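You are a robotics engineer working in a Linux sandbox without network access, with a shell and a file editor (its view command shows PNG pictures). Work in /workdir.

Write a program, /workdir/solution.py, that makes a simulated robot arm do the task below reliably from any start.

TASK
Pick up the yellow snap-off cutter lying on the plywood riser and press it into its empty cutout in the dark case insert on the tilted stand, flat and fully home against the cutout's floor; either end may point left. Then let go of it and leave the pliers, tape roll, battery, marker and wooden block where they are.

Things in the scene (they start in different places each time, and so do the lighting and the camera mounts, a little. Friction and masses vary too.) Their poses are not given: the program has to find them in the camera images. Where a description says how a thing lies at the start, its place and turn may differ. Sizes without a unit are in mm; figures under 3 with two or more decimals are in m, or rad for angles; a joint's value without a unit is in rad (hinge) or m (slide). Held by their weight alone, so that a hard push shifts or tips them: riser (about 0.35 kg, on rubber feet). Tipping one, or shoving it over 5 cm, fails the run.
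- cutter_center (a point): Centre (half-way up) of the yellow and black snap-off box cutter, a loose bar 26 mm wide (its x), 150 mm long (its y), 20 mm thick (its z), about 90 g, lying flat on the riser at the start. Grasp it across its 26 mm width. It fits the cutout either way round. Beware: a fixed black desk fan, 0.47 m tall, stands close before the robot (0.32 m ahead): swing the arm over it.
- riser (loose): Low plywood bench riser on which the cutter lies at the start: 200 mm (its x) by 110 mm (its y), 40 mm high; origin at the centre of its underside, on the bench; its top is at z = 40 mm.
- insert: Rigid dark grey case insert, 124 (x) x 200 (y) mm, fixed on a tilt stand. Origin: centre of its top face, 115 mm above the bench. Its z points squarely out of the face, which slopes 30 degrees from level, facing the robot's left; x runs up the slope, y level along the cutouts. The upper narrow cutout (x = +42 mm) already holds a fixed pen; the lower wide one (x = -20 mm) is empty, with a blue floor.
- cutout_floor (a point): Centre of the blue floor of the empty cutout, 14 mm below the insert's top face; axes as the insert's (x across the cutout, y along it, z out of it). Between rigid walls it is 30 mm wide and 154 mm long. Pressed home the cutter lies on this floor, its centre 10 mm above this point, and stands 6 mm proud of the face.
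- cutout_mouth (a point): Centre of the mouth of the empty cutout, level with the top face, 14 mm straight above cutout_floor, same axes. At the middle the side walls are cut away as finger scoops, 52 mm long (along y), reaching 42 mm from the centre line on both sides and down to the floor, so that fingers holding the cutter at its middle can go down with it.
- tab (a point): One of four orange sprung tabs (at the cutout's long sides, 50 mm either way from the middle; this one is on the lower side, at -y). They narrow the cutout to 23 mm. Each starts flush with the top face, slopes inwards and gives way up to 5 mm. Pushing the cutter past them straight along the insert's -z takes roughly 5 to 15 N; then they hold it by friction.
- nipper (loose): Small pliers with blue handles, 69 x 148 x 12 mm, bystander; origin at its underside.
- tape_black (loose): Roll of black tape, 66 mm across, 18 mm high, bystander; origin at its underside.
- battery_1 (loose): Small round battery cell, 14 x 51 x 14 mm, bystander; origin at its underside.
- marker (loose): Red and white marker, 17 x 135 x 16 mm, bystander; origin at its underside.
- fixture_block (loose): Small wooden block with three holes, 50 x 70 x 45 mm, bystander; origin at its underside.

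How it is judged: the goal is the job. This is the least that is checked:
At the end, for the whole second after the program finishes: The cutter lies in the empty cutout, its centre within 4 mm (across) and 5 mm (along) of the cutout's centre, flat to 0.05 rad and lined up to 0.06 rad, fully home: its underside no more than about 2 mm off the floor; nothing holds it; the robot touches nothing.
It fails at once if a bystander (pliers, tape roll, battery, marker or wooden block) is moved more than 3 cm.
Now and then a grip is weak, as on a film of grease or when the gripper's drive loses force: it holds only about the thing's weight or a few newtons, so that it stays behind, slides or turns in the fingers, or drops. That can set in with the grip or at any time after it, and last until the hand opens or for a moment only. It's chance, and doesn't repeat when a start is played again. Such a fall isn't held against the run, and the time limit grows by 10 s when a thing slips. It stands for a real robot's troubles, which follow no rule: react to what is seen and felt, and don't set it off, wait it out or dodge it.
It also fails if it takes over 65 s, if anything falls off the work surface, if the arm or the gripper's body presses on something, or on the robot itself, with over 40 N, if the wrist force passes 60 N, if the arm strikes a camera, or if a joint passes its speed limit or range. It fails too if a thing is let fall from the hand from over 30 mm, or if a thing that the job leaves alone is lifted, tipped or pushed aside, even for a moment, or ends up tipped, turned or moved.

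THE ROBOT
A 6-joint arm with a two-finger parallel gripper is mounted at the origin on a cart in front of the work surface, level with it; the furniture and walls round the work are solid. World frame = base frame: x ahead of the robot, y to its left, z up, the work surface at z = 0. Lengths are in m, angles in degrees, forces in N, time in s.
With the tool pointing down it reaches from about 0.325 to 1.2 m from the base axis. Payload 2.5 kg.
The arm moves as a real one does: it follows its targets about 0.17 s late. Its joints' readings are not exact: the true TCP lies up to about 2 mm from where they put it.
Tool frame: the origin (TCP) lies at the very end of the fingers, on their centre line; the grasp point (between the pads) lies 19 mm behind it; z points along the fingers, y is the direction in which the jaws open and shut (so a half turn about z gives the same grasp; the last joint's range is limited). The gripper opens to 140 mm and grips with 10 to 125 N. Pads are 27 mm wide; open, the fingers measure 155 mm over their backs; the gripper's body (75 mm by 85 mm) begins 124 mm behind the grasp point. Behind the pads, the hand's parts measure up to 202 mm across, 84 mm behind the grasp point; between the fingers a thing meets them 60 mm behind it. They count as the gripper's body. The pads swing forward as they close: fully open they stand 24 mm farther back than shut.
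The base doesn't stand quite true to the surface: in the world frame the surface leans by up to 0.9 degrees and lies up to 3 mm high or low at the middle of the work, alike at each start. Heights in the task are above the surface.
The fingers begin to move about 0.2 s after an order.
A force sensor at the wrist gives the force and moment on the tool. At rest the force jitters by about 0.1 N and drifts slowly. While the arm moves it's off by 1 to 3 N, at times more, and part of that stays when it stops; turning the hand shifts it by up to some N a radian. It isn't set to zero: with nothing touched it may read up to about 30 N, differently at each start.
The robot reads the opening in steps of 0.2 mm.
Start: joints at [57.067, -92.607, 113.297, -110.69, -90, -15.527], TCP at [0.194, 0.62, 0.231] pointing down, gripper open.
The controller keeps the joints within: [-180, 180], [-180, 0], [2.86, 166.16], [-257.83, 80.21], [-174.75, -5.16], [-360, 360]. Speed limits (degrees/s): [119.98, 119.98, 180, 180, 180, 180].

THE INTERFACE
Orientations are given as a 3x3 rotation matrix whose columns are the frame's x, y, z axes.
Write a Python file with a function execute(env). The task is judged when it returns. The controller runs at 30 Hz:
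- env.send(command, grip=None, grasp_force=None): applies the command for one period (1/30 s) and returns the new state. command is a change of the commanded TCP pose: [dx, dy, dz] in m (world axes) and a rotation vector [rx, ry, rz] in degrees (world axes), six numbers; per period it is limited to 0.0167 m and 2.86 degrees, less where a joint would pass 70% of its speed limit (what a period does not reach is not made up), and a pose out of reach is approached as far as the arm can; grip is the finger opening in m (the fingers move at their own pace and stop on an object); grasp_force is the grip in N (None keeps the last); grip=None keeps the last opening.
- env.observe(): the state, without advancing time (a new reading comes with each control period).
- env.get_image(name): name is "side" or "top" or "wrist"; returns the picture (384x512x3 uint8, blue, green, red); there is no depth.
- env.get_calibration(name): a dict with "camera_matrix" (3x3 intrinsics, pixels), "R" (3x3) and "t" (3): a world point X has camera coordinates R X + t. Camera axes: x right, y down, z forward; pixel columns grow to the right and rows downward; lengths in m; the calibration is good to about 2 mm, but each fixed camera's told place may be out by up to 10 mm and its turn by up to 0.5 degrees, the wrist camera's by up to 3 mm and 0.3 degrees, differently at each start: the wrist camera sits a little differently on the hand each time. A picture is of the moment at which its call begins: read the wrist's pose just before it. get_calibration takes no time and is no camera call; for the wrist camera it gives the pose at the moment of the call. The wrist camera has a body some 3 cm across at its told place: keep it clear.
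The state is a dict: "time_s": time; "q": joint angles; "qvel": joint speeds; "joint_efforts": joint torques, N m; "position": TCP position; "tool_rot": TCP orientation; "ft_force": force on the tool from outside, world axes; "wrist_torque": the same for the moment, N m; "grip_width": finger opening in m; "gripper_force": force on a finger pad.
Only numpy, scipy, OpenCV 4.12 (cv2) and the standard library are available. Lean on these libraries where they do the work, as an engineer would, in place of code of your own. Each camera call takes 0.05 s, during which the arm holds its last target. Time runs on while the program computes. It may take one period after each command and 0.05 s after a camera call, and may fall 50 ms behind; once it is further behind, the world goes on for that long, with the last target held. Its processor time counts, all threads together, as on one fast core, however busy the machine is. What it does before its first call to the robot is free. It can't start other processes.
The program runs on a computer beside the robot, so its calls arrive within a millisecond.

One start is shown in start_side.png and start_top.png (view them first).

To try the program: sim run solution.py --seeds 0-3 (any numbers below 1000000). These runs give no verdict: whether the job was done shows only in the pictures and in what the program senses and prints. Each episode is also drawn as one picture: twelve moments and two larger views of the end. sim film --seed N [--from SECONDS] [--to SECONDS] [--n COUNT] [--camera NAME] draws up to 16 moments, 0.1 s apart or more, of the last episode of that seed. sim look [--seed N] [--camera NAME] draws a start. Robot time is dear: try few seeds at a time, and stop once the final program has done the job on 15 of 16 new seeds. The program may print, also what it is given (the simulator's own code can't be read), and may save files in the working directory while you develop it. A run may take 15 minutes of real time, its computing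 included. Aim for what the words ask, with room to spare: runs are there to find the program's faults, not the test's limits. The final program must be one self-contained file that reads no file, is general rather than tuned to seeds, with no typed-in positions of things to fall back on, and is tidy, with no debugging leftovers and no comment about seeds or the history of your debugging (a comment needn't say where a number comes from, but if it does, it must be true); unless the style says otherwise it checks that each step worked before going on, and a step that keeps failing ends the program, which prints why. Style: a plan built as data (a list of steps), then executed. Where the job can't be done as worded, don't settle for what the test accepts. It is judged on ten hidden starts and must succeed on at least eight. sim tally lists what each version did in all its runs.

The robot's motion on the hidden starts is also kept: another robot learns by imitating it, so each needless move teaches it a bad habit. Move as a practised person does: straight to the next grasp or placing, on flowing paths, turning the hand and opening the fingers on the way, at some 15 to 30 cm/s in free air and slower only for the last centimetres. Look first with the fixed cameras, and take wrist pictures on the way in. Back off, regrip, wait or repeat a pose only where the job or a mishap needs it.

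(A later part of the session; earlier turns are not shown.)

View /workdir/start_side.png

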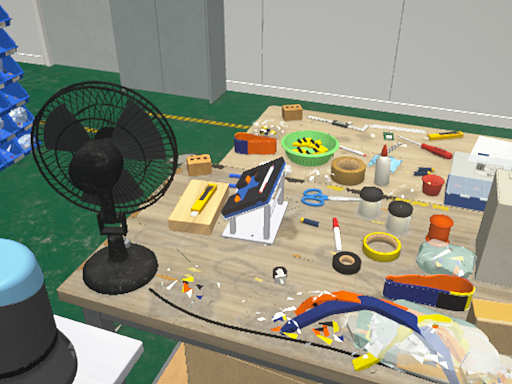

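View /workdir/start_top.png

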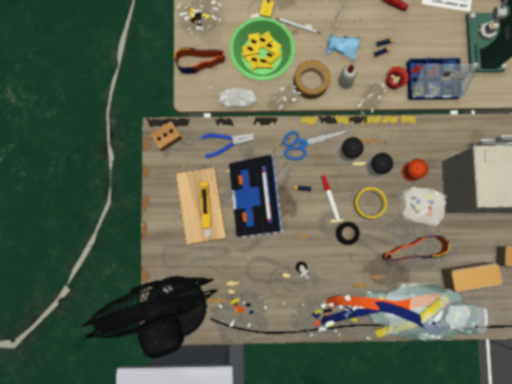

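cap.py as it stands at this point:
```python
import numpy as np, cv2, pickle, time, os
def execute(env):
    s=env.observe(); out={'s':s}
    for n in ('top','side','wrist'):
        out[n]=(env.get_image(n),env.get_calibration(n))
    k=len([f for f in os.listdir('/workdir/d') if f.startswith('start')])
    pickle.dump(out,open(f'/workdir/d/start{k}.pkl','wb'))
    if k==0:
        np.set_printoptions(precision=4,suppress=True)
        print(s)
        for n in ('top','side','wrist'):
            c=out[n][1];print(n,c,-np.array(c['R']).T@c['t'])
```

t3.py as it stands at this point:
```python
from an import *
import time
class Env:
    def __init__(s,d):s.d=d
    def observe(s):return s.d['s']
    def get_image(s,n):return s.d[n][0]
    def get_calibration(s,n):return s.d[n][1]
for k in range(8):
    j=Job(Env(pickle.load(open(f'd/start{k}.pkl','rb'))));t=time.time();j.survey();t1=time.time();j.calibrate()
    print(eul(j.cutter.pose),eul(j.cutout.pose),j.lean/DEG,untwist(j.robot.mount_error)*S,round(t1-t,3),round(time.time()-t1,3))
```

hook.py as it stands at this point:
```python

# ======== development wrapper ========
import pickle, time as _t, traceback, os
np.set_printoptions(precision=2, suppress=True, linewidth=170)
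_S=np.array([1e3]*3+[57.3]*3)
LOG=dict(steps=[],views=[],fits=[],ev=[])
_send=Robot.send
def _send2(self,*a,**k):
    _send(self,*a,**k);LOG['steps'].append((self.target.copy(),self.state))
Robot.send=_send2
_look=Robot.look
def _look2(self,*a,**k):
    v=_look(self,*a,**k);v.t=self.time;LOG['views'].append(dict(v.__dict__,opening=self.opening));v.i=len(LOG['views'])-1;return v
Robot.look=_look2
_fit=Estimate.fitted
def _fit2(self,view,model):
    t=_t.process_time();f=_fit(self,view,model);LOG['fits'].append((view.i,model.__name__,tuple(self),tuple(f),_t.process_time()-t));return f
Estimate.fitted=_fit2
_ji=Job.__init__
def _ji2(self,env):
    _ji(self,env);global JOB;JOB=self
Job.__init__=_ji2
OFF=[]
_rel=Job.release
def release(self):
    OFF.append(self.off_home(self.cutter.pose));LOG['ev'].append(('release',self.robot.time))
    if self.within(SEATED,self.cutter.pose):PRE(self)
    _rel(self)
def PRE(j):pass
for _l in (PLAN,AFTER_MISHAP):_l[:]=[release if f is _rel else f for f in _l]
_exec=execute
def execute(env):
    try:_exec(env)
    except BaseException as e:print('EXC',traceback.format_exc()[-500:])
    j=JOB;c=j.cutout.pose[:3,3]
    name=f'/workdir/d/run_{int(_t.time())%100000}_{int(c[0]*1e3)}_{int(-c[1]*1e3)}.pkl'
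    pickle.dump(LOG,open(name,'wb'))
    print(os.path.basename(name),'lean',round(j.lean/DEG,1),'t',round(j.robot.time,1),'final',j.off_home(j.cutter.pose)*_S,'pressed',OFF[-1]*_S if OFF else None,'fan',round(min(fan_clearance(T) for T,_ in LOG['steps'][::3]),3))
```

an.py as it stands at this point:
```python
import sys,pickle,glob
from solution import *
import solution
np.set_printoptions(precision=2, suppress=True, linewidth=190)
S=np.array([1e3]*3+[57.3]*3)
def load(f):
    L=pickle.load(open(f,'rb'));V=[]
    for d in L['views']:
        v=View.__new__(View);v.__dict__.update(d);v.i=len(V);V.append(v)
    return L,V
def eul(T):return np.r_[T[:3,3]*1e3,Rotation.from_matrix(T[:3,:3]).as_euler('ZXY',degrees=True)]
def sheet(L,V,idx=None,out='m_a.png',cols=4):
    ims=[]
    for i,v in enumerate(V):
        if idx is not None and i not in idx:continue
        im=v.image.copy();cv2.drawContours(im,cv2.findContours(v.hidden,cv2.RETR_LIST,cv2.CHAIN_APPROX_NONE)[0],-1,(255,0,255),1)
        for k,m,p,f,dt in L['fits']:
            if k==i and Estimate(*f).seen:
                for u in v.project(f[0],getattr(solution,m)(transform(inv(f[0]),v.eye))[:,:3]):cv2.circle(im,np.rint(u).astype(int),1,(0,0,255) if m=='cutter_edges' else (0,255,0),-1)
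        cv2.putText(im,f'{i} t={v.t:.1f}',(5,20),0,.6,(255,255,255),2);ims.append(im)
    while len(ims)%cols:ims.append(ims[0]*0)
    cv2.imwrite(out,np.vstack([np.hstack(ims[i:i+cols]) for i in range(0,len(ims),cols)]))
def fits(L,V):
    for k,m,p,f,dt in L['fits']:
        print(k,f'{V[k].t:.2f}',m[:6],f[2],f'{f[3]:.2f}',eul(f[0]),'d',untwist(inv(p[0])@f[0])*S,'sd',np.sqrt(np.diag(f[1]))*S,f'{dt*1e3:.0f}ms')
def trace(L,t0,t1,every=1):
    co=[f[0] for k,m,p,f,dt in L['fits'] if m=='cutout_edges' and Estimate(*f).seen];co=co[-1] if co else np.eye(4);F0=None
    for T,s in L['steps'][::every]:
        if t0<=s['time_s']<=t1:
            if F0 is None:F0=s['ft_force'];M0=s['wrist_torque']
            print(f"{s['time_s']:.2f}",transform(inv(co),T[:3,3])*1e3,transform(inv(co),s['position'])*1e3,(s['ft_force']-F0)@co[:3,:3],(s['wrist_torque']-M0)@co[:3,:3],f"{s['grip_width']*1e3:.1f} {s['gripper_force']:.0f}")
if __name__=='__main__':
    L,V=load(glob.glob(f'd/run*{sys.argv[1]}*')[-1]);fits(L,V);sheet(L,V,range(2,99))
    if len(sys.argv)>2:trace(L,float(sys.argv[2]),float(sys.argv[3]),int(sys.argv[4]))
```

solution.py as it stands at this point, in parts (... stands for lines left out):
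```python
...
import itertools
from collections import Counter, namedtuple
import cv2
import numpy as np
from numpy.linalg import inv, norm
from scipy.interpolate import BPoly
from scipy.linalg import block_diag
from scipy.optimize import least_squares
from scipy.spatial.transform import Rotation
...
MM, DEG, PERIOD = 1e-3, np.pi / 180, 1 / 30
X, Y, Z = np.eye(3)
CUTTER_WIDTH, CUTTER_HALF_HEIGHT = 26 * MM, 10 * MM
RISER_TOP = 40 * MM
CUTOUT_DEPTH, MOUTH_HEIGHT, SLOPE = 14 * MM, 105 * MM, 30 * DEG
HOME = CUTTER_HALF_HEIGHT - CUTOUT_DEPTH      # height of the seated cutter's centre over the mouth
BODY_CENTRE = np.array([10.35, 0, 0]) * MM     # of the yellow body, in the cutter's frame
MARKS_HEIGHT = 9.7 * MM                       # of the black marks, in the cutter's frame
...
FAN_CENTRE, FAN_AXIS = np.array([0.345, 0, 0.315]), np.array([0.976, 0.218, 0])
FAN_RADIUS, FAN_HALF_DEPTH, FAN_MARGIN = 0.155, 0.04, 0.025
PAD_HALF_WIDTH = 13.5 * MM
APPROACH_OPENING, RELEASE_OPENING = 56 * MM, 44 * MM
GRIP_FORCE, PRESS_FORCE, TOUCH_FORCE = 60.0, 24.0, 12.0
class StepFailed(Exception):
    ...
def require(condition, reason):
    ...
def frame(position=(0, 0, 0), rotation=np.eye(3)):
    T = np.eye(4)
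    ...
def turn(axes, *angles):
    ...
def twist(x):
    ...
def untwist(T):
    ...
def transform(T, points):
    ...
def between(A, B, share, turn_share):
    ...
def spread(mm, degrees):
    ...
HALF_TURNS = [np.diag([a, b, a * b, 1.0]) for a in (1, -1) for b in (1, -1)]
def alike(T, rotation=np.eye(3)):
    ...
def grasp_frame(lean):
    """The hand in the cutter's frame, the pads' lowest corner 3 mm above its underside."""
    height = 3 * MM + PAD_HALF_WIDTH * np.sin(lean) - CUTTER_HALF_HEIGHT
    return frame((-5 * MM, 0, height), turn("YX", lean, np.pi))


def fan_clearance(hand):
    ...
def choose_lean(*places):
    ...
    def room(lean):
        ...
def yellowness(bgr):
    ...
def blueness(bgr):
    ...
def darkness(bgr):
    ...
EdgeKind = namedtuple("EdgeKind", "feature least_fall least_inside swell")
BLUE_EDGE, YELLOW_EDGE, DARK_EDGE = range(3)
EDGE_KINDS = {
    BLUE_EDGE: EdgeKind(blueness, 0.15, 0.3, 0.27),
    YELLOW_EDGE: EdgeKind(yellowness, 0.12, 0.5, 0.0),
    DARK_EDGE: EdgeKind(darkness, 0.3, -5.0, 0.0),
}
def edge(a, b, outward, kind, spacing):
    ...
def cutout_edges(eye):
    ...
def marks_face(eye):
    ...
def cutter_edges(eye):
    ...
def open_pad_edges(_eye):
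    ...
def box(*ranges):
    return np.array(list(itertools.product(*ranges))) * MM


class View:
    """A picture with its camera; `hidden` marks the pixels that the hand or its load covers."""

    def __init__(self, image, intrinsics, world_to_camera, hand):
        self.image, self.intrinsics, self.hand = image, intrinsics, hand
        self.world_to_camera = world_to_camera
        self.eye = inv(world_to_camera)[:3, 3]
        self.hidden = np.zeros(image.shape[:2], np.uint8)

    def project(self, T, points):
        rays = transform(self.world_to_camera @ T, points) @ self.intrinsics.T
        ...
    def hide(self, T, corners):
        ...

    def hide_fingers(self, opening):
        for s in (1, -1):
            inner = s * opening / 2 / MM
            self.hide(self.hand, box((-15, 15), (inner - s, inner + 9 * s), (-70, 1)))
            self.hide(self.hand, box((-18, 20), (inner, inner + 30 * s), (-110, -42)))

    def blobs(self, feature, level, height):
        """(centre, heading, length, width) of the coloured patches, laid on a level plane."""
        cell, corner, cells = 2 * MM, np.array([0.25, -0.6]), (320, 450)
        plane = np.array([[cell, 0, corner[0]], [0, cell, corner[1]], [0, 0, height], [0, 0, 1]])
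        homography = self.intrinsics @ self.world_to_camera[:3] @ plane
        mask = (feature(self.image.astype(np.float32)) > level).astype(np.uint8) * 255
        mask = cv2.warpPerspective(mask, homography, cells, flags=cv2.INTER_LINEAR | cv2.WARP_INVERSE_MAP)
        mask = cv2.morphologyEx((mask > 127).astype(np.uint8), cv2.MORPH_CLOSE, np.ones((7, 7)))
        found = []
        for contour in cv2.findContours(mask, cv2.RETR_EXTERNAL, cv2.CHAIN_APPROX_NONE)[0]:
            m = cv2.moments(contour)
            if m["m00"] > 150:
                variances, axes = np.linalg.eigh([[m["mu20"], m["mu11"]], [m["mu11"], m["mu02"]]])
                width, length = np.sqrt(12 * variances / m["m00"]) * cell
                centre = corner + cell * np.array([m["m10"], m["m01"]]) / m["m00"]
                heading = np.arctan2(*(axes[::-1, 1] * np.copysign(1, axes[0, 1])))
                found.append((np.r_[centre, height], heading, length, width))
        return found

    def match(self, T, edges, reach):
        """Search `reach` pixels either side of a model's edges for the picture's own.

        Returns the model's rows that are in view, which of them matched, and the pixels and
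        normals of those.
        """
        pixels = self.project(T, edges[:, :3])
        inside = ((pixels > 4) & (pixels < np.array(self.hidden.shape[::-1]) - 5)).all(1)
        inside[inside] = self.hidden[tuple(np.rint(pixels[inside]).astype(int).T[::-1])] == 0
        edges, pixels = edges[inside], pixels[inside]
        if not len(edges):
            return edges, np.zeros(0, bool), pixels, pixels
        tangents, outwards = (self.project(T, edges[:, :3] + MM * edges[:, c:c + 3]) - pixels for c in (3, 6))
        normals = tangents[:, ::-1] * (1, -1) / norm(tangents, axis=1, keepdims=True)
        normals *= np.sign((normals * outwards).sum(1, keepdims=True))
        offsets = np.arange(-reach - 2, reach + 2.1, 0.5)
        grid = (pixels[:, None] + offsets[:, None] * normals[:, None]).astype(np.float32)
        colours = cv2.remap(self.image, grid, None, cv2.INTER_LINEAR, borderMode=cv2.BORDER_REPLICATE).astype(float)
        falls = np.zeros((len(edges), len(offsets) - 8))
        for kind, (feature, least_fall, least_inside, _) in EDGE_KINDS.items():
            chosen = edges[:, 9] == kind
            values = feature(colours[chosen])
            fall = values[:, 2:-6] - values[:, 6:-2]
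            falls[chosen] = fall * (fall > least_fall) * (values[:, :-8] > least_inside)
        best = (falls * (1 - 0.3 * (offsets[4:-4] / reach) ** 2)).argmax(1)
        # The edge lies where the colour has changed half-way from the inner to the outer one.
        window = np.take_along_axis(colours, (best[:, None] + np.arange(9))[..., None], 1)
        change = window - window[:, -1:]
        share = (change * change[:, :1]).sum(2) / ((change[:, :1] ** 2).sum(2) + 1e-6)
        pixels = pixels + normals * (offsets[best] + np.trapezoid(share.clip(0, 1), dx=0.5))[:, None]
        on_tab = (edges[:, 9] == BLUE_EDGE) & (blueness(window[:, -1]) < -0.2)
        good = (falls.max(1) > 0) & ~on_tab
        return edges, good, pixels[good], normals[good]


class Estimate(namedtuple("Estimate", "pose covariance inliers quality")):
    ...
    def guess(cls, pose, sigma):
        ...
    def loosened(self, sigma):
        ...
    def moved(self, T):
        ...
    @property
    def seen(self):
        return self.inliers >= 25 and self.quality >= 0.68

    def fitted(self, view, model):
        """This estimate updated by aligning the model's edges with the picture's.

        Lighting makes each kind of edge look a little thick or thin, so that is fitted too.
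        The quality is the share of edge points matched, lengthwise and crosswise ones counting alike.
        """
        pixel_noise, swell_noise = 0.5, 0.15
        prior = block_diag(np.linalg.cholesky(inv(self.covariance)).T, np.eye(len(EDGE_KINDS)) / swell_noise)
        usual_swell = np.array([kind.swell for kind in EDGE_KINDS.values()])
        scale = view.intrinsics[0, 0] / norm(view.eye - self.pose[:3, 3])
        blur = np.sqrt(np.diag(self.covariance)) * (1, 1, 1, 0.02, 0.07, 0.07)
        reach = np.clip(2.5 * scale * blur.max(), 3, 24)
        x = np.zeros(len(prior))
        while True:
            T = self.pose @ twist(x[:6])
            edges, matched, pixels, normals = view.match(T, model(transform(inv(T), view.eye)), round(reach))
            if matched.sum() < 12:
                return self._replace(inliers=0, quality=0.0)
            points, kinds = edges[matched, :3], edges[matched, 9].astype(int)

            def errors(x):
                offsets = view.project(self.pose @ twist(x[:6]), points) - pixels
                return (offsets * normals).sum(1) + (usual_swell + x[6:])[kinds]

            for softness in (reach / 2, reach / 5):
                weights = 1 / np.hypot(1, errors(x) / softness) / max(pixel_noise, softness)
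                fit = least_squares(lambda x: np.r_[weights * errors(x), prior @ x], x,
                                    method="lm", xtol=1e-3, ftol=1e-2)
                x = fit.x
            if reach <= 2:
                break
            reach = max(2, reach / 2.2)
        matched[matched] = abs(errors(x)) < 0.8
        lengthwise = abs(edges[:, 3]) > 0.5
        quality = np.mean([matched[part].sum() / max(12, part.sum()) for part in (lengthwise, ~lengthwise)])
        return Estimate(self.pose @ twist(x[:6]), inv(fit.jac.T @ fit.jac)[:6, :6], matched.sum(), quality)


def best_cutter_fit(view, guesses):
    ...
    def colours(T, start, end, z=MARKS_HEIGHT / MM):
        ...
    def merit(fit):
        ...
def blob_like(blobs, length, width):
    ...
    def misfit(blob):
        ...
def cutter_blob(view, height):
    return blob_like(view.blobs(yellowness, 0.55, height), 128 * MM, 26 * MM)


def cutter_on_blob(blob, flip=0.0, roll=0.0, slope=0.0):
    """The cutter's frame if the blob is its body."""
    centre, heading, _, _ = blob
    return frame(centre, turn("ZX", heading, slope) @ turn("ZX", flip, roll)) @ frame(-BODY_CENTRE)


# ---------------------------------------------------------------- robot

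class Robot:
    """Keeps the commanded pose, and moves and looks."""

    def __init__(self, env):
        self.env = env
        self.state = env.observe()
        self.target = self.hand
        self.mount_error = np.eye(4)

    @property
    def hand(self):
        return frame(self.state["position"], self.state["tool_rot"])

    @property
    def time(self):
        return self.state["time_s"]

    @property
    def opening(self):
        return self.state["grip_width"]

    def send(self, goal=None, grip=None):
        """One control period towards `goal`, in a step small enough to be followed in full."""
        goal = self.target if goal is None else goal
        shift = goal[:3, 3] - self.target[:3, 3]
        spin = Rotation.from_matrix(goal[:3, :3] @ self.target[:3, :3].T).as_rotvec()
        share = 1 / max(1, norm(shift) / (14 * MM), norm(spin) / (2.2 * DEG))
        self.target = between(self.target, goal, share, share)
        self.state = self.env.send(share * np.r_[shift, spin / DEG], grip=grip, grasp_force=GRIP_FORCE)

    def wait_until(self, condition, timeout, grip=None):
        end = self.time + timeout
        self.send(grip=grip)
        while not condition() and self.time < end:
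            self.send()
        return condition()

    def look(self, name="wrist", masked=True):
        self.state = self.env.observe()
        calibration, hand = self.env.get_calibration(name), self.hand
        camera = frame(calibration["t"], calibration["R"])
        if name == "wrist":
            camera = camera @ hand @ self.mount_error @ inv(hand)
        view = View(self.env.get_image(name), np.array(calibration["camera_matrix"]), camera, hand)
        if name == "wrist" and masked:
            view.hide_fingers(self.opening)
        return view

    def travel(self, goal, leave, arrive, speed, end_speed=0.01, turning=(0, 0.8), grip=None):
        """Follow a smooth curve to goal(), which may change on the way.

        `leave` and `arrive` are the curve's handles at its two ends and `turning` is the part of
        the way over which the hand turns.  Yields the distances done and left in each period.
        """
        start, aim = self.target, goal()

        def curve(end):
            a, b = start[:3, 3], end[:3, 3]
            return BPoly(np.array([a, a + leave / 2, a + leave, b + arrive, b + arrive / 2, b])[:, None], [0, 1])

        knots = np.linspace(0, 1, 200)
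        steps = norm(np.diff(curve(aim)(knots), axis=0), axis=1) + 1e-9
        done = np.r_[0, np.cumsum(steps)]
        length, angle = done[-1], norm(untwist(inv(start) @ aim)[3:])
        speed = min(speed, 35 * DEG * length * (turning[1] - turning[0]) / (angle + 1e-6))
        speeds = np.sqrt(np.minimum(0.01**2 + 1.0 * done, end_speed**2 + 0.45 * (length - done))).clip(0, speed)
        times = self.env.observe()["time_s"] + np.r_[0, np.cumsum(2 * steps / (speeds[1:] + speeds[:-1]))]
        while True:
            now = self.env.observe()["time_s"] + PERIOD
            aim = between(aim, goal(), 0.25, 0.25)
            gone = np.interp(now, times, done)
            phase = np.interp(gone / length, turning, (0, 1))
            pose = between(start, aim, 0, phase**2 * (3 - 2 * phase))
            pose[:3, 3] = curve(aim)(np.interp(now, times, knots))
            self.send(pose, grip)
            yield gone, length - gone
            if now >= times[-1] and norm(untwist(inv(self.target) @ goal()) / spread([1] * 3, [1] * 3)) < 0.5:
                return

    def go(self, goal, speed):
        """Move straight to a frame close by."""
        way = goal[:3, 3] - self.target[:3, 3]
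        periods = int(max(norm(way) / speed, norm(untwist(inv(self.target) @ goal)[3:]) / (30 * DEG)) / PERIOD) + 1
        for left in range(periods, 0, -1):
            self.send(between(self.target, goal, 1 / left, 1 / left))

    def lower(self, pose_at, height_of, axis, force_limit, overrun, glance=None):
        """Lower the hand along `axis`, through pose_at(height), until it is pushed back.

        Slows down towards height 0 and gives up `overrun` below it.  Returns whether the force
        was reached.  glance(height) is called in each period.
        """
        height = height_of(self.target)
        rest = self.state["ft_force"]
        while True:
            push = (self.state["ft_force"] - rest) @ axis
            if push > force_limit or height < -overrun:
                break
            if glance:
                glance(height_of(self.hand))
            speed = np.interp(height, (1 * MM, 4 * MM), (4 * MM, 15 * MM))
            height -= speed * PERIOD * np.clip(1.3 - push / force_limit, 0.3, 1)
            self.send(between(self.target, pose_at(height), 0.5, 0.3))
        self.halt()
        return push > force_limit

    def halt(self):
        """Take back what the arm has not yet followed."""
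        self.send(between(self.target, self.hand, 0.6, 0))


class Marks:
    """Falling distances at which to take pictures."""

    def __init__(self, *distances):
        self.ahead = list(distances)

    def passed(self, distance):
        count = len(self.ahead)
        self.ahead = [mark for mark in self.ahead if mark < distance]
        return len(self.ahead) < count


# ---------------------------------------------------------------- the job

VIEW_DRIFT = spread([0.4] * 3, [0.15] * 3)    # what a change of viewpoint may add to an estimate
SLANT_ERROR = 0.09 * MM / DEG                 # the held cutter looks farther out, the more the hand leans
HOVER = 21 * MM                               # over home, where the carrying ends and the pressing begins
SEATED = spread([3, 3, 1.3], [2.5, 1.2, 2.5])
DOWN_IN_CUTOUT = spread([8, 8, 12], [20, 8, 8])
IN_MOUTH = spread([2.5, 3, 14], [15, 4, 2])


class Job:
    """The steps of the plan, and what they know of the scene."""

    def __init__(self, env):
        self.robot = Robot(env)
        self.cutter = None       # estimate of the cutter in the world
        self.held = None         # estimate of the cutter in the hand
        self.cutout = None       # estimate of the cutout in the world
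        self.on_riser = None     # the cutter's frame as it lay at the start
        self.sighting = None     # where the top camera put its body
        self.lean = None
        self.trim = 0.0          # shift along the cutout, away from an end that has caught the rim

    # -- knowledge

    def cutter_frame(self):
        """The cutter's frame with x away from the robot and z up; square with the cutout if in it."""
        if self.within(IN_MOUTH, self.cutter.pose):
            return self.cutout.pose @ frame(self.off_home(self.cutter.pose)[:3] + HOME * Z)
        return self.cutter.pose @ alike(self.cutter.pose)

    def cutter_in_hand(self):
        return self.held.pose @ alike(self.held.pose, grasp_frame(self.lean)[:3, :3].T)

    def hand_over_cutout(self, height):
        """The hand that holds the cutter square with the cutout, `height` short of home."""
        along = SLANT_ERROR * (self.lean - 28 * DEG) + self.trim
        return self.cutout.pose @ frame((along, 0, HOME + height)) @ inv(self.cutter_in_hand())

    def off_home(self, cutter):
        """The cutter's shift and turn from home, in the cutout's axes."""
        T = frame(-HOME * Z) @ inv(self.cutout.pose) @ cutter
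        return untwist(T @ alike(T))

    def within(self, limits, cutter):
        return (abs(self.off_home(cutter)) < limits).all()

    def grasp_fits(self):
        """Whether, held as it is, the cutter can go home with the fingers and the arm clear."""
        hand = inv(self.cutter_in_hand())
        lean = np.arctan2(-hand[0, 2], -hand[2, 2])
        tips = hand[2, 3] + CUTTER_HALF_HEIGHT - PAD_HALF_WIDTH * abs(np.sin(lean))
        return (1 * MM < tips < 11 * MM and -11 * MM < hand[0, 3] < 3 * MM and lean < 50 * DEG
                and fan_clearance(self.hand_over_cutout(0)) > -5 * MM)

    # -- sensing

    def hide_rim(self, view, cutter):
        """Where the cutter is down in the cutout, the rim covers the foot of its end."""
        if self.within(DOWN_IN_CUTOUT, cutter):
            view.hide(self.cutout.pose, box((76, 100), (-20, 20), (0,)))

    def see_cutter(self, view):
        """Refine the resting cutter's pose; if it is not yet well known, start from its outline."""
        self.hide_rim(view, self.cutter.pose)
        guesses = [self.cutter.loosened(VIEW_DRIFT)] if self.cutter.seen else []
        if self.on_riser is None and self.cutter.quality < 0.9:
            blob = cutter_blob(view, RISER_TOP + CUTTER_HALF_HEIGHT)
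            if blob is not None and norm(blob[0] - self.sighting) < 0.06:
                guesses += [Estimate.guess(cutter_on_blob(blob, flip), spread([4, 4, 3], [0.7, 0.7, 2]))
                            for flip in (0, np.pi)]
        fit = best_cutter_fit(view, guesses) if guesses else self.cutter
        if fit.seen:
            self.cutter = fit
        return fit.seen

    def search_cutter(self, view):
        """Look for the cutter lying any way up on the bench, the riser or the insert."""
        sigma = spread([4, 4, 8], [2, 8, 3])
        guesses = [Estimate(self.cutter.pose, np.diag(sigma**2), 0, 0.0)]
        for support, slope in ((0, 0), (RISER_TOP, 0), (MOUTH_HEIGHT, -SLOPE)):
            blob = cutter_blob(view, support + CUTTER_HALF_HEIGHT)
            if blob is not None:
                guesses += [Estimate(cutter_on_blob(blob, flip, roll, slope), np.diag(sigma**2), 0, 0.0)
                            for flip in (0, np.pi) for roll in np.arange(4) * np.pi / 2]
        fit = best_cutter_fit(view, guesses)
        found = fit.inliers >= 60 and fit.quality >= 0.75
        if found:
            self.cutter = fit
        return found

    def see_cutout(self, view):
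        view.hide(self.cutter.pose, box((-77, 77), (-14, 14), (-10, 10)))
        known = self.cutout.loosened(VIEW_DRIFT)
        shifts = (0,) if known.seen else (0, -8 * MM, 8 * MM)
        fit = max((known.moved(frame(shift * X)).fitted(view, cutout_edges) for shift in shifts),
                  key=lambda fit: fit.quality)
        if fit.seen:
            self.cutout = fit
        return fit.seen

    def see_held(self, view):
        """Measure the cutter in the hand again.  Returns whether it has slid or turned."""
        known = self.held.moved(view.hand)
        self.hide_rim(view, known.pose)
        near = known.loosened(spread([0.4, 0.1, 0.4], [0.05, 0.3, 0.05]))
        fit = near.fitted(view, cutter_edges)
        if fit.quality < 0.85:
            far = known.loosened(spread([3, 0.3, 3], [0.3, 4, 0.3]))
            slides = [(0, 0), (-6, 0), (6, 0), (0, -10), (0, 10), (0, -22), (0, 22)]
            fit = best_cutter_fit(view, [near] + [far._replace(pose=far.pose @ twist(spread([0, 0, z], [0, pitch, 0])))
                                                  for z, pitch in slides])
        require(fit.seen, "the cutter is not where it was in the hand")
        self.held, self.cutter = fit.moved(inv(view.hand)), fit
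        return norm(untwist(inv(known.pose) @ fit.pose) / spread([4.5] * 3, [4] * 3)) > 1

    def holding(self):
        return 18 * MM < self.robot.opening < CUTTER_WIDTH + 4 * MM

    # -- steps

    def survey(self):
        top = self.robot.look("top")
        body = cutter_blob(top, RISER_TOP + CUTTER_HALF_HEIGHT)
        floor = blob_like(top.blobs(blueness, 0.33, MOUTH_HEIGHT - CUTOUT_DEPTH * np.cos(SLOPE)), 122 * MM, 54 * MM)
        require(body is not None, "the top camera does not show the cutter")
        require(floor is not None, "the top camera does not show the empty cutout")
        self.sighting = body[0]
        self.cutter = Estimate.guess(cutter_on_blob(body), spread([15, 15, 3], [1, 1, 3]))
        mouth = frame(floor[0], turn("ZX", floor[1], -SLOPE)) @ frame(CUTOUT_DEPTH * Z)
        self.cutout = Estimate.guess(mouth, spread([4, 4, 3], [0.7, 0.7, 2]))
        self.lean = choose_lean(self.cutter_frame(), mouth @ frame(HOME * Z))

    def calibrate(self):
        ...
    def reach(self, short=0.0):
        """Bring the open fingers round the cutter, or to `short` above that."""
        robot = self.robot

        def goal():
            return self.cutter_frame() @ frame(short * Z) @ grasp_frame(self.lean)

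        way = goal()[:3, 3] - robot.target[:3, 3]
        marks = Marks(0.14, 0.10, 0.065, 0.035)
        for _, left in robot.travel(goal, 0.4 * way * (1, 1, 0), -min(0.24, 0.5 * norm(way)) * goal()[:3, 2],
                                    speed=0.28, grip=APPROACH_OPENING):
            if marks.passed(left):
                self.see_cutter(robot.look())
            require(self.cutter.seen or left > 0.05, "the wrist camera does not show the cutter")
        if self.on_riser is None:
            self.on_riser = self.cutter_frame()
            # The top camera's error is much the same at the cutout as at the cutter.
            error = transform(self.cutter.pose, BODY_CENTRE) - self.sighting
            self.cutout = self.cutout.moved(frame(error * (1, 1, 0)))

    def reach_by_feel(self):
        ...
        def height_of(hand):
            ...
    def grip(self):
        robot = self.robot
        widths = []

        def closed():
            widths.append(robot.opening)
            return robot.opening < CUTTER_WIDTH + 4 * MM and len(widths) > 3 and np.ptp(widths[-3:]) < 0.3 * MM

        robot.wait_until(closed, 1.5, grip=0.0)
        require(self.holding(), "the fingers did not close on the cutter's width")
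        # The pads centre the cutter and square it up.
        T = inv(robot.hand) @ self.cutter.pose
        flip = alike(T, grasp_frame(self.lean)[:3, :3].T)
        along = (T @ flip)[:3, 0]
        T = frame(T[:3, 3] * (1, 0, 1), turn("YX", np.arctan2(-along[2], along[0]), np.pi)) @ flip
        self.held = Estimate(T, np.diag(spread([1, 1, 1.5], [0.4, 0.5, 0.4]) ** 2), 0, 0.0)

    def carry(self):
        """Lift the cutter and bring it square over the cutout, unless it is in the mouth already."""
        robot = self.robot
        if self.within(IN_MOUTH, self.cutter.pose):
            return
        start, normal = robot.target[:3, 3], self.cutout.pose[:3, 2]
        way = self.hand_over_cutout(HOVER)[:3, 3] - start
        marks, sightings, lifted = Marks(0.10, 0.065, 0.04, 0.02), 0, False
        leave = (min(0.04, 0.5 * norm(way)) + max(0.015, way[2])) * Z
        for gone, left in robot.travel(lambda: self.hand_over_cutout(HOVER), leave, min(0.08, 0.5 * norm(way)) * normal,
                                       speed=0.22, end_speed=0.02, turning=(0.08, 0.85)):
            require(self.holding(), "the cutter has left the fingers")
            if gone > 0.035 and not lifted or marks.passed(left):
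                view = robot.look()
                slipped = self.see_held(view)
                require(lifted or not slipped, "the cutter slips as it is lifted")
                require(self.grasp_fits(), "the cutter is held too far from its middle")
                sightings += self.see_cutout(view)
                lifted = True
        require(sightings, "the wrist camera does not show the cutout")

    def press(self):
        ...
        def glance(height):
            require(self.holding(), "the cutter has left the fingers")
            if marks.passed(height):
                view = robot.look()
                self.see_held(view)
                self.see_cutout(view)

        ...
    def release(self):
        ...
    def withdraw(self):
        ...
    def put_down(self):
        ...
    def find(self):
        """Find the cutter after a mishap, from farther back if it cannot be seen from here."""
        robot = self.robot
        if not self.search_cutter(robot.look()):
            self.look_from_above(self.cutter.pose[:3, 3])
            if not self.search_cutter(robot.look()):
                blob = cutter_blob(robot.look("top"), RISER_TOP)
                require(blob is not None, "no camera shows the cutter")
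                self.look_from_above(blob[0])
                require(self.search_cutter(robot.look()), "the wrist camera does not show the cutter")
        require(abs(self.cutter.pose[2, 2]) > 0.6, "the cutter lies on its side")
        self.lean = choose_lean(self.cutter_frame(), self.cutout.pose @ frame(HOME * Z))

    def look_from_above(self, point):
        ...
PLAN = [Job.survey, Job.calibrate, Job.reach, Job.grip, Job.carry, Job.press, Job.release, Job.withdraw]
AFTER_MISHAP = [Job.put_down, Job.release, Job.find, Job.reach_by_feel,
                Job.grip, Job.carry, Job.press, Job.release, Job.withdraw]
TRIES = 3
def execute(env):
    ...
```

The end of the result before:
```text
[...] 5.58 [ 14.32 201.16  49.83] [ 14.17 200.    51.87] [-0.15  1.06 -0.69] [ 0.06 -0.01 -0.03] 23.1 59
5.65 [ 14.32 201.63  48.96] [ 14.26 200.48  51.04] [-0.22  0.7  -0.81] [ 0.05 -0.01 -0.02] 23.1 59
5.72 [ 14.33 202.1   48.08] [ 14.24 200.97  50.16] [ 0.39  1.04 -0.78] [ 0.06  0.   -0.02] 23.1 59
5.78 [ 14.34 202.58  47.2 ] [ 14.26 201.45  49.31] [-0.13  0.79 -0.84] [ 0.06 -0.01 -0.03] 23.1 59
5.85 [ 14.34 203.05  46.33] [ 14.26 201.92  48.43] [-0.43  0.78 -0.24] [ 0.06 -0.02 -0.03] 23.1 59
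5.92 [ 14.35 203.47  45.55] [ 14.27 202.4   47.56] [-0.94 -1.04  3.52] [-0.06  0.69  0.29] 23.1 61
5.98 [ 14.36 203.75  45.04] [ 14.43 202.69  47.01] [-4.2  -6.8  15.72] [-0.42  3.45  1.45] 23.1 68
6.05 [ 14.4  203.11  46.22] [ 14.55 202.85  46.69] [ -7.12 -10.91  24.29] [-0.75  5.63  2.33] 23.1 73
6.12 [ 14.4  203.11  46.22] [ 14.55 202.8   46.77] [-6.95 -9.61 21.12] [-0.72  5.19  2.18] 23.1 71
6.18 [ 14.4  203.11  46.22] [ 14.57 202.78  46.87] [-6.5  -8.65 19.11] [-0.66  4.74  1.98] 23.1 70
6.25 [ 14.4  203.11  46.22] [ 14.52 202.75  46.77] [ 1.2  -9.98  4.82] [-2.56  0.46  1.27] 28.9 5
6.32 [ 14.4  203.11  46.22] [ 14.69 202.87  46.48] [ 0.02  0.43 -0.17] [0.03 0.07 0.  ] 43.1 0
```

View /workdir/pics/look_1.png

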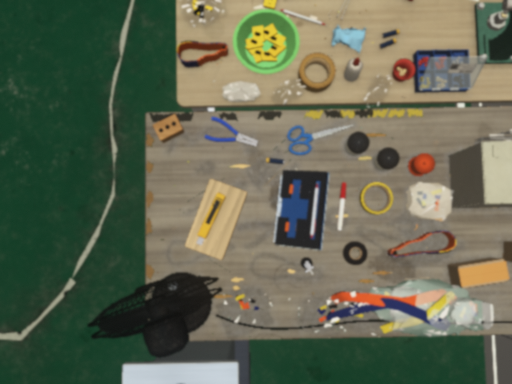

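```bash
cd /workdir; cat > cap.py <<'E'
import numpy as np, pickle, time
def execute(env):
    s=env.observe(); out={'s':s}
    for n in ('top','wrist'):
        out[n]=(env.get_image(n),env.get_calibration(n))
    pickle.dump(out,open(f'/workdir/d/st_{time.time_ns()}.pkl','wb'))
E
sim run cap.py --seeds 17 >/dev/null; sim run cap.py --seeds 100-129 | tail -1
cat > t7.py <<'E'
from an import *
o=[]
for f in sorted(glob.glob('d/st_*'))+sorted(glob.glob('d/start*')):
    d=pickle.load(open(f,'rb'));im,c=d['top'];v=View(im,c['camera_matrix'],frame(c['t'],c['R']),None);r=[]
    for lev in (.45,.5,.55,.6,.65):
        b=blob_like(v.blobs(yellowness,lev,.05),.128,.026);r.append('   -   ' if b is None else f'{b[2]*1e3:3.0f}x{b[3]*1e3:2.0f}{"!" if b[0][1]<-.15 or b[0][0]>.7 else " "}')
    for lev in (.25,.33,.4):
        b=blob_like(v.blobs(blueness,lev,.093),.122,.054);r.append('   -   ' if b is None else f'{b[2]*1e3:3.0f}x{b[3]*1e3:2.0f}')
    print(*r,b and (b[0][:2].round(3),round(b[1]/DEG)))
    if len(o)<1:o.append(cv2.resize(np.hstack([im[150:270,170:340],cv2.cvtColor((yellowness(im[150:270,170:340].astype(float)).clip(0,1)*255).astype(np.uint8),8)]),None,fx=4,fy=4))
L,V=load(glob.glob('d/run_15559*')[0]);o.append(cv2.resize(np.hstack([V[3].image[40:220,200:370],V[5].image[80:260,200:370]]),None,fx=4,fy=4))
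cv2.imwrite('m_a.png',np.vstack(o))
E
python3 t7.py
```

View /workdir/m_a.png

```text
30 run
126x25  125x23     -       -       -    118x57 116x55 107x53 (array([ 0.56, -0.32]), -8)
126x24  124x22  123x20     -       -    123x56 119x54 116x53 (array([ 0.6 , -0.25]), -10)
128x27  126x25  124x22     -       -    124x59 121x58 118x57 (array([ 0.58, -0.32]), -3)
127x25  123x23  121x21     -       -    118x55 114x53 109x52 (array([ 0.51, -0.26]), -15)
128x27  127x24  124x22     -       -    125x58 121x57 119x56 (array([ 0.57, -0.3 ]), 3)
127x26  126x24  125x22     -       -    125x54 119x54 117x52 (array([ 0.57, -0.17]), -5)
125x25  123x23  123x21  121x19     -    122x52 117x51 113x50 (array([ 0.58, -0.17]), -13)
127x27  126x25  126x23  120x21     -    122x53 118x53 115x50 (array([ 0.56, -0.18]), 0)
127x26  126x24  124x22  122x19     -    120x57 118x56 116x53 (array([ 0.59, -0.29]), -7)
127x27  126x25  123x22     -       -    123x54 117x53 115x52 (array([ 0.58, -0.19]), -5)
128x26  125x24  123x21     -       -    124x55 122x54 119x52 (array([ 0.53, -0.21]), -8)
128x27  126x24  124x22     -       -    124x56 119x55 114x54 (array([ 0.45, -0.24]), -8)
128x28  126x24  124x22     -       -    121x57 118x55 112x54 (array([ 0.56, -0.3 ]), -2)
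129x26  124x24  122x21     -       -    125x56 122x54 120x53 (array([ 0.53, -0.2 ]), -15)
128x28  126x25  125x23  126x21     -    124x57 121x56 118x55 (array([ 0.57, -0.26]), 0)
127x27  126x24  124x22     -       -    119x55 116x52 112x50 (array([ 0.46, -0.17]), -2)
129x26  126x23     -       -       -    120x50 113x50 114x44 (array([ 0.53, -0.19]), 2)
127x26  126x24  124x22  120x19     -    124x55 120x54 116x53 (array([ 0.53, -0.21]), -11)
127x26  127x24  122x23     -       -    119x56 118x54 114x52 (array([ 0.55, -0.25]), 5)
127x27  125x26  124x23  121x21     -    123x55 116x54 108x53 (array([ 0.57, -0.22]), -9)
128x26  126x24  124x22     -       -    125x56 118x55 116x53 (array([ 0.59, -0.27]), -13)
127x27  126x25  126x22  117x20     -    124x58 122x56 120x54 (array([ 0.57, -0.29]), -1)
127x24  124x22  122x20     -       -    122x58 121x56 116x55 (array([ 0.58, -0.32]), -4)
126x25  125x23  121x21     -       -    117x54 114x53 110x52 (array([ 0.51, -0.24]), -12)
129x26  126x24  126x22  132x20     -    125x55 121x54 119x52 (array([ 0.57, -0.22]), -12)
128x26  124x24  123x21  121x19     -    126x58 123x56 121x54 (array([ 0.6 , -0.31]), 0)
127x25  126x23     -       -       -    121x56 118x55 112x53 (array([ 0.58, -0.29]), -12)
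126x25  125x23  124x21     -       -    123x55 119x53 116x52 (array([ 0.54, -0.17]), 6)
129x27  127x25  124x23     -       -    120x55 118x53 115x50 (array([ 0.52, -0.2 ]), 5)
126x24  124x23  123x20  117x19     -    125x57 121x56 119x55 (array([ 0.6 , -0.29]), -7)
130x27  126x23  125x22     -       -    122x53 117x52 112x52 (array([ 0.57, -0.15]), 4)
127x26  128x24  127x20   91x21     -    123x55 121x53 118x52 (array([ 0.52, -0.2 ]), -14)
126x26  126x25  123x23     -       -    122x54 118x53 111x53 (array([ 0.59, -0.17]), 5)
126x25  125x24  123x22  122x19     -    124x56 122x55 119x54 (array([ 0.6 , -0.27]), -17)
128x26  126x24  123x21     -       -    123x56 121x53 119x52 (array([ 0.46, -0.2 ]), -2)
128x27  125x24  124x22     -       -    124x56 121x55 116x54 (array([ 0.59, -0.25]), -11)
127x26  125x24  123x22     -       -    118x53 112x52 107x50 (array([ 0.53, -0.23]), -7)
128x27  126x25  125x22     -       -    124x54 120x53 118x52 (array([ 0.57, -0.22]), -14)
125x26  124x24  125x22  129x20     -    122x56 121x55 118x54 (array([ 0.46, -0.21]), -10)
```

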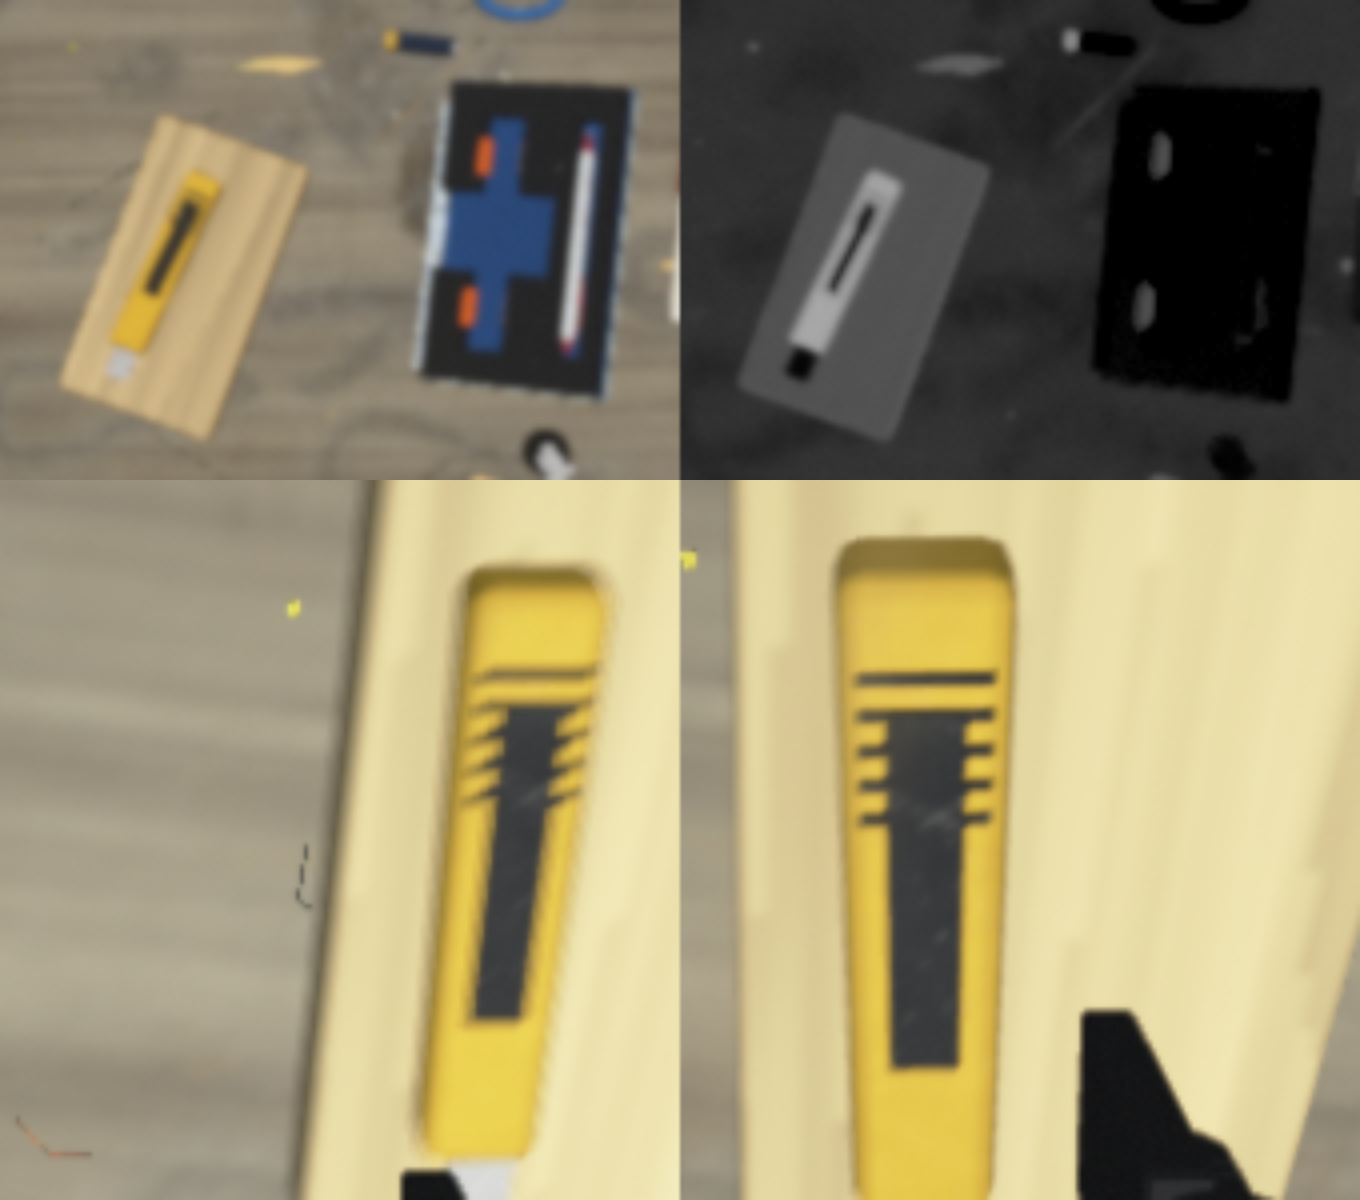

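```bash
cd /workdir; python3 - <<'E'
s=open('solution.py').read()
def rep(a,b,n=1):
    global s
    assert s.count(a)>=1,a
    s=s.replace(a,b)
# blur-aware views
rep('''    def __init__(self, image, intrinsics, world_to_camera, hand):
        self.image, self.intrinsics, self.hand = image, intrinsics, hand
''','''    def __init__(self, image, intrinsics, world_to_camera, hand, speed):
        self.image, self.intrinsics, self.hand, self.speed = image, intrinsics, hand, speed
''')
rep('''        Lighting makes each kind of edge look a little thick or thin, so that is fitted too.
''','''        Lighting and motion blur make each kind of edge look thick or thin, so that is fitted too,
        and a picture counts for less the faster the hand was moving.
''')
rep("pixel_noise, swell_noise = 0.5, 0.15","pixel_noise, swell_noise, tolerance = np.array([0.5, 0.15, 0.8]) + 2.5 * view.speed")
rep("abs(errors(x)) < 0.8","abs(errors(x)) < tolerance")
rep('''        return Estimate(self.pose @ twist(x[:6]), inv(fit.jac.T @ fit.jac)[:6, :6], matched.sum(), quality)
''','''        fit = Estimate(self.pose @ twist(x[:6]), inv(fit.jac.T @ fit.jac)[:6, :6], matched.sum(), quality)
        return fit.loosened(view.speed * spread([8] * 3, [2] * 3))
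''')
rep("camera, hand)\n","camera, hand, self.speed)\n")
rep('''        self.mount_error = np.eye(4)
''','''        self.speed = 0.0
        self.mount_error = np.eye(4)
''')
rep('''        self.state = self.env.send(share * np.r_[shift, spin / DEG], grip=grip, grasp_force=GRIP_FORCE)
''','''        position, time = self.state["position"], self.time
        self.state = self.env.send(share * np.r_[shift, spin / DEG], grip=grip, grasp_force=GRIP_FORCE)
        self.speed = norm(self.state["position"] - position) / max(PERIOD, self.time - time)
''')
rep('''        speeds = np.sqrt(np.minimum(0.01**2 + 1.0 * done, end_speed**2 + 0.45 * (length - done))).clip(0, speed)
''','''        speeds = np.minimum(np.sqrt(np.minimum(1e-4 + 1.0 * done, end_speed**2 + 0.5 * (length - done))),
                            end_speed + 4 * (length - done)).clip(0, speed)
''')
rep("end_speed=0.01,","end_speed=0.02,");rep("speed=0.22, end_speed=0.02, ","speed=0.22, ")
rep("Marks(0.14, 0.10, 0.065, 0.035)","Marks(0.13, 0.08, 0.035, 0.007)")
rep("Marks(0.10, 0.065, 0.04, 0.02)","Marks(0.09, 0.05, 0.02)")
rep('''        self.halt()
        return push > force_limit''','''        if push > force_limit:
            self.halt()
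        return push > force_limit''')
# blobs at several levels
a=s.index("    def blobs(");b=s.index("    def match(")
s=s[:a]+'''    def blobs(self, feature, levels, height):
        """(centre, heading, length, width) of the coloured patches, laid on a level plane."""
        cell, corner, cells = 2 * MM, np.array([0.25, -0.6]), (320, 450)
        plane = np.array([[cell, 0, corner[0]], [0, cell, corner[1]], [0, 0, height], [0, 0, 1]])
        values = cv2.warpPerspective(feature(self.image.astype(np.float32)),
                                     self.intrinsics @ self.world_to_camera[:3] @ plane, cells,
                                     flags=cv2.INTER_LINEAR | cv2.WARP_INVERSE_MAP)
        for level in levels:
            mask = cv2.morphologyEx((values > level).astype(np.uint8), cv2.MORPH_CLOSE, np.ones((7, 7)))
            for contour in cv2.findContours(mask, cv2.RETR_EXTERNAL, cv2.CHAIN_APPROX_NONE)[0]:
                m = cv2.moments(contour)
                if m["m00"] > 150:
                    variances, axes = np.linalg.eigh([[m["mu20"], m["mu11"]], [m["mu11"], m["mu02"]]])
                    width, length = np.sqrt(12 * variances / m["m00"]) * cell
                    centre = corner + cell * np.array([m["m10"], m["m01"]]) / m["m00"]
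                    heading = np.arctan2(*(axes[::-1, 1] * np.copysign(1, axes[0, 1])))
                    yield np.r_[centre, height], heading, length, width

'''+s[b:]
rep("view.blobs(yellowness, 0.55, height), 128 * MM, 26 * MM)","view.blobs(yellowness, (0.44, 0.5, 0.56), height), 128 * MM, 25 * MM)")
rep('''        floor = blob_like(top.blobs(blueness, 0.33, MOUTH_HEIGHT - CUTOUT_DEPTH * np.cos(SLOPE)), 122 * MM, 54 * MM)
''','''        floor_height = MOUTH_HEIGHT - CUTOUT_DEPTH * np.cos(SLOPE)
        floor = blob_like(top.blobs(blueness, (0.25, 0.33), floor_height), 122 * MM, 55 * MM)
''')
rep('''        if fit.quality < 0.85:
            far''','''        if fit.quality < 0.75:
            far''')
rep("return (1 * MM < tips < 11 * MM","return (0 < tips < 11 * MM")
rep("lowest corner 3 mm above","lowest corner 3.5 mm above");rep("height = 3 * MM + PAD","height = 3.5 * MM + PAD")
rep('''    # -- steps
''','''    def grip_is_firm(self):
        return self.robot.state["gripper_force"] > GRIP_FORCE / 2

    # -- steps
''')
rep('''        # The pads centre''','''        require(self.grip_is_firm(), "the grip is weak")
        # The pads centre''')
rep('''            if gone > 0.035 and not lifted or''','''            require(self.grip_is_firm() or gone > left, "the grip has gone weak")
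            if gone > 0.035 and not lifted or''')
rep('''            if marks.passed(height):''','''            require(self.grip_is_firm() or height > ON_TABS, "the grip has gone weak")
            if marks.passed(height):''')
rep("SEATED =","ON_TABS = 9 * MM                              # over home, where the tabs bear the cutter\nSEATED =")
rep('''        guesses = [Estimate(self.cutter.pose, np.diag(sigma**2), 0, 0.0)]
        for support, slope in ((0, 0), (RISER_TOP, 0), (MOUTH_HEIGHT, -SLOPE)):
            blob = cutter_blob(view, support + CUTTER_HALF_HEIGHT)
            if blob is not None:
                guesses += [Estimate(cutter_on_blob(blob, flip, roll, slope), np.diag(sigma**2), 0, 0.0)
                            for flip in (0, np.pi) for roll in np.arange(4) * np.pi / 2]
        fit = best_cutter_fit(view, guesses)
''','''        self.hide_rim(view, self.cutter.pose)
        fit = Estimate(self.cutter.pose, np.diag(spread([2] * 3, [2] * 3) ** 2), 0, 0.0).fitted(view, cutter_edges)
        if fit.quality < 0.9:
            guesses = [fit]
            for support, slope in ((0, 0), (RISER_TOP, 0), (MOUTH_HEIGHT, -SLOPE)):
                blob = cutter_blob(view, support + CUTTER_HALF_HEIGHT)
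                if blob is not None:
                    guesses += [Estimate(cutter_on_blob(blob, flip, roll, slope), np.diag(sigma**2), 0, 0.0)
                                for flip in (0, np.pi) for roll in np.arange(4) * np.pi / 2]
            fit = best_cutter_fit(view, guesses)
''')
rep('''        require(abs(self.cutter.pose[2, 2]) > 0.6''','''        for _ in range(6):
            before = self.cutter.pose
            robot.wait_until(lambda: False, 0.1)
            require(self.search_cutter(robot.look()), "the cutter has moved out of sight")
            if norm(untwist(inv(before) @ self.cutter.pose) / spread([1.5] * 3, [3] * 3)) < 1:
                break
        require(abs(self.cutter.pose[2, 2]) > 0.6''')
open('solution.py','w').write(s)
h=open('hook.py').read()
h=h.replace("c=j.cutout.pose[:3,3]","c=j.cutout.pose[:3,3] if j.cutout else [0,0]")
open('hook.py','w').write(h)
E
sed -i 's/v.__dict__.update(d);v.i/v.speed=0;v.__dict__.update(d);v.i/' an.py
cat > t3.py <<'E'
from an import *
class Env:
    def __init__(s,d):s.d=d
    def observe(s):return s.d['s']
    def get_image(s,n):return s.d[n][0]
    def get_calibration(s,n):return s.d[n][1]
o=[]
for f in sorted(glob.glob('d/st*')):
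    j=Job(Env(pickle.load(open(f,'rb'))));j.survey();j.calibrate()
    c=min(fan_clearance(T@grasp_frame(j.lean)) for T in (j.cutter_frame(),j.cutout.pose@frame(HOME*Z)))
    o.append(np.r_[eul(j.cutter.pose)[[0,1,3]],eul(j.cutout.pose)[[0,1,3]],j.lean/DEG,c*1e3,untwist(j.robot.mount_error)[:3]*1e3,norm((j.cutter.pose-j.cutout.pose)[:2,3])*1e3])
o=np.array(o);print(o.min(0),o.max(0),o.mean(0),np.sort(o[:,6]),sep='\n')
E
python3 t3.py; cat solution.py hook.py > dev.py; sim run dev.py --seeds 15,17,19,21 | grep -v drawn
```

```text
[ 499.22 -141.34  -34.48  454.58 -315.99  -16.54   25.     25.15   -2.32   -2.39   -2.37  121.89]
[ 645.84   24.88   33.45  605.05 -145.53    6.3    37.5    76.1     3.55    2.43    2.88  283.39]
[ 571.62  -41.1    -8.06  553.   -229.35   -5.82   26.22   47.49    0.8    -0.2    -0.02  199.4 ]
[25.  25.  25.  25.  25.  25.  25.  25.  25.  25.  25.  25.  25.  25.  25.  25.  25.  25.  25.  25.  25.  25.  25.  25.  25.  25.  25.  25.  25.  25.  27.5 27.5 27.5 27.5 30.  30.  30.
 35.  37.5]
seed 15: ran (11.25 s)
  peaks (forces smoothed over 0.04 s; joint_speed as a share of its limit): {'wrist_N': 25.13, 'joint_speed': 0.25}
  printed:
    The cutter is home.
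    run_15748_529_194.pkl lean 25.0 t 9.9 final [-0.51  0.49  0.11 -0.05  0.26  0.04] pressed [-0.38  0.06 -0.22  0.08  0.17  0.05] fan 0.053
seed 17: ran (11.75 s)
  peaks (forces smoothed over 0.04 s; joint_speed as a share of its limit): {'wrist_N': 27.14, 'joint_speed': 0.29}
  printed:
    The cutter is home.
    run_15748_565_315.pkl lean 25.0 t 10.4 final [-0.64  0.57 -0.71 -0.12  0.34  0.04] pressed [-0.54  0.07 -0.62 -0.11  0.29  0.03] fan 0.074
seed 19: ran (11.22 s)
  peaks (forces smoothed over 0.04 s; joint_speed as a share of its limit): {'wrist_N': 27.89, 'joint_speed': 0.25}
  printed:
    The cutter is home.
    run_15748_523_226.pkl lean 25.0 t 9.9 final [-0.49  0.37  0.07  0.    0.38  0.07] pressed [-0.4   0.06 -0.2  -0.01  0.23  0.06] fan 0.059
seed 21: ran (11.25 s)
  peaks (forces smoothed over 0.04 s; joint_speed as a share of its limit): {'wrist_N': 25.14, 'joint_speed': 0.28}
  printed:
    The cutter is home.
    run_15746_569_203.pkl lean 25.0 t 9.9 final [-0.39  0.36 -0.35  0.03  0.23  0.04] pressed [-0.3   0.08 -0.35  0.04  0.23 -0.  ] fan 0.056
4 run
```

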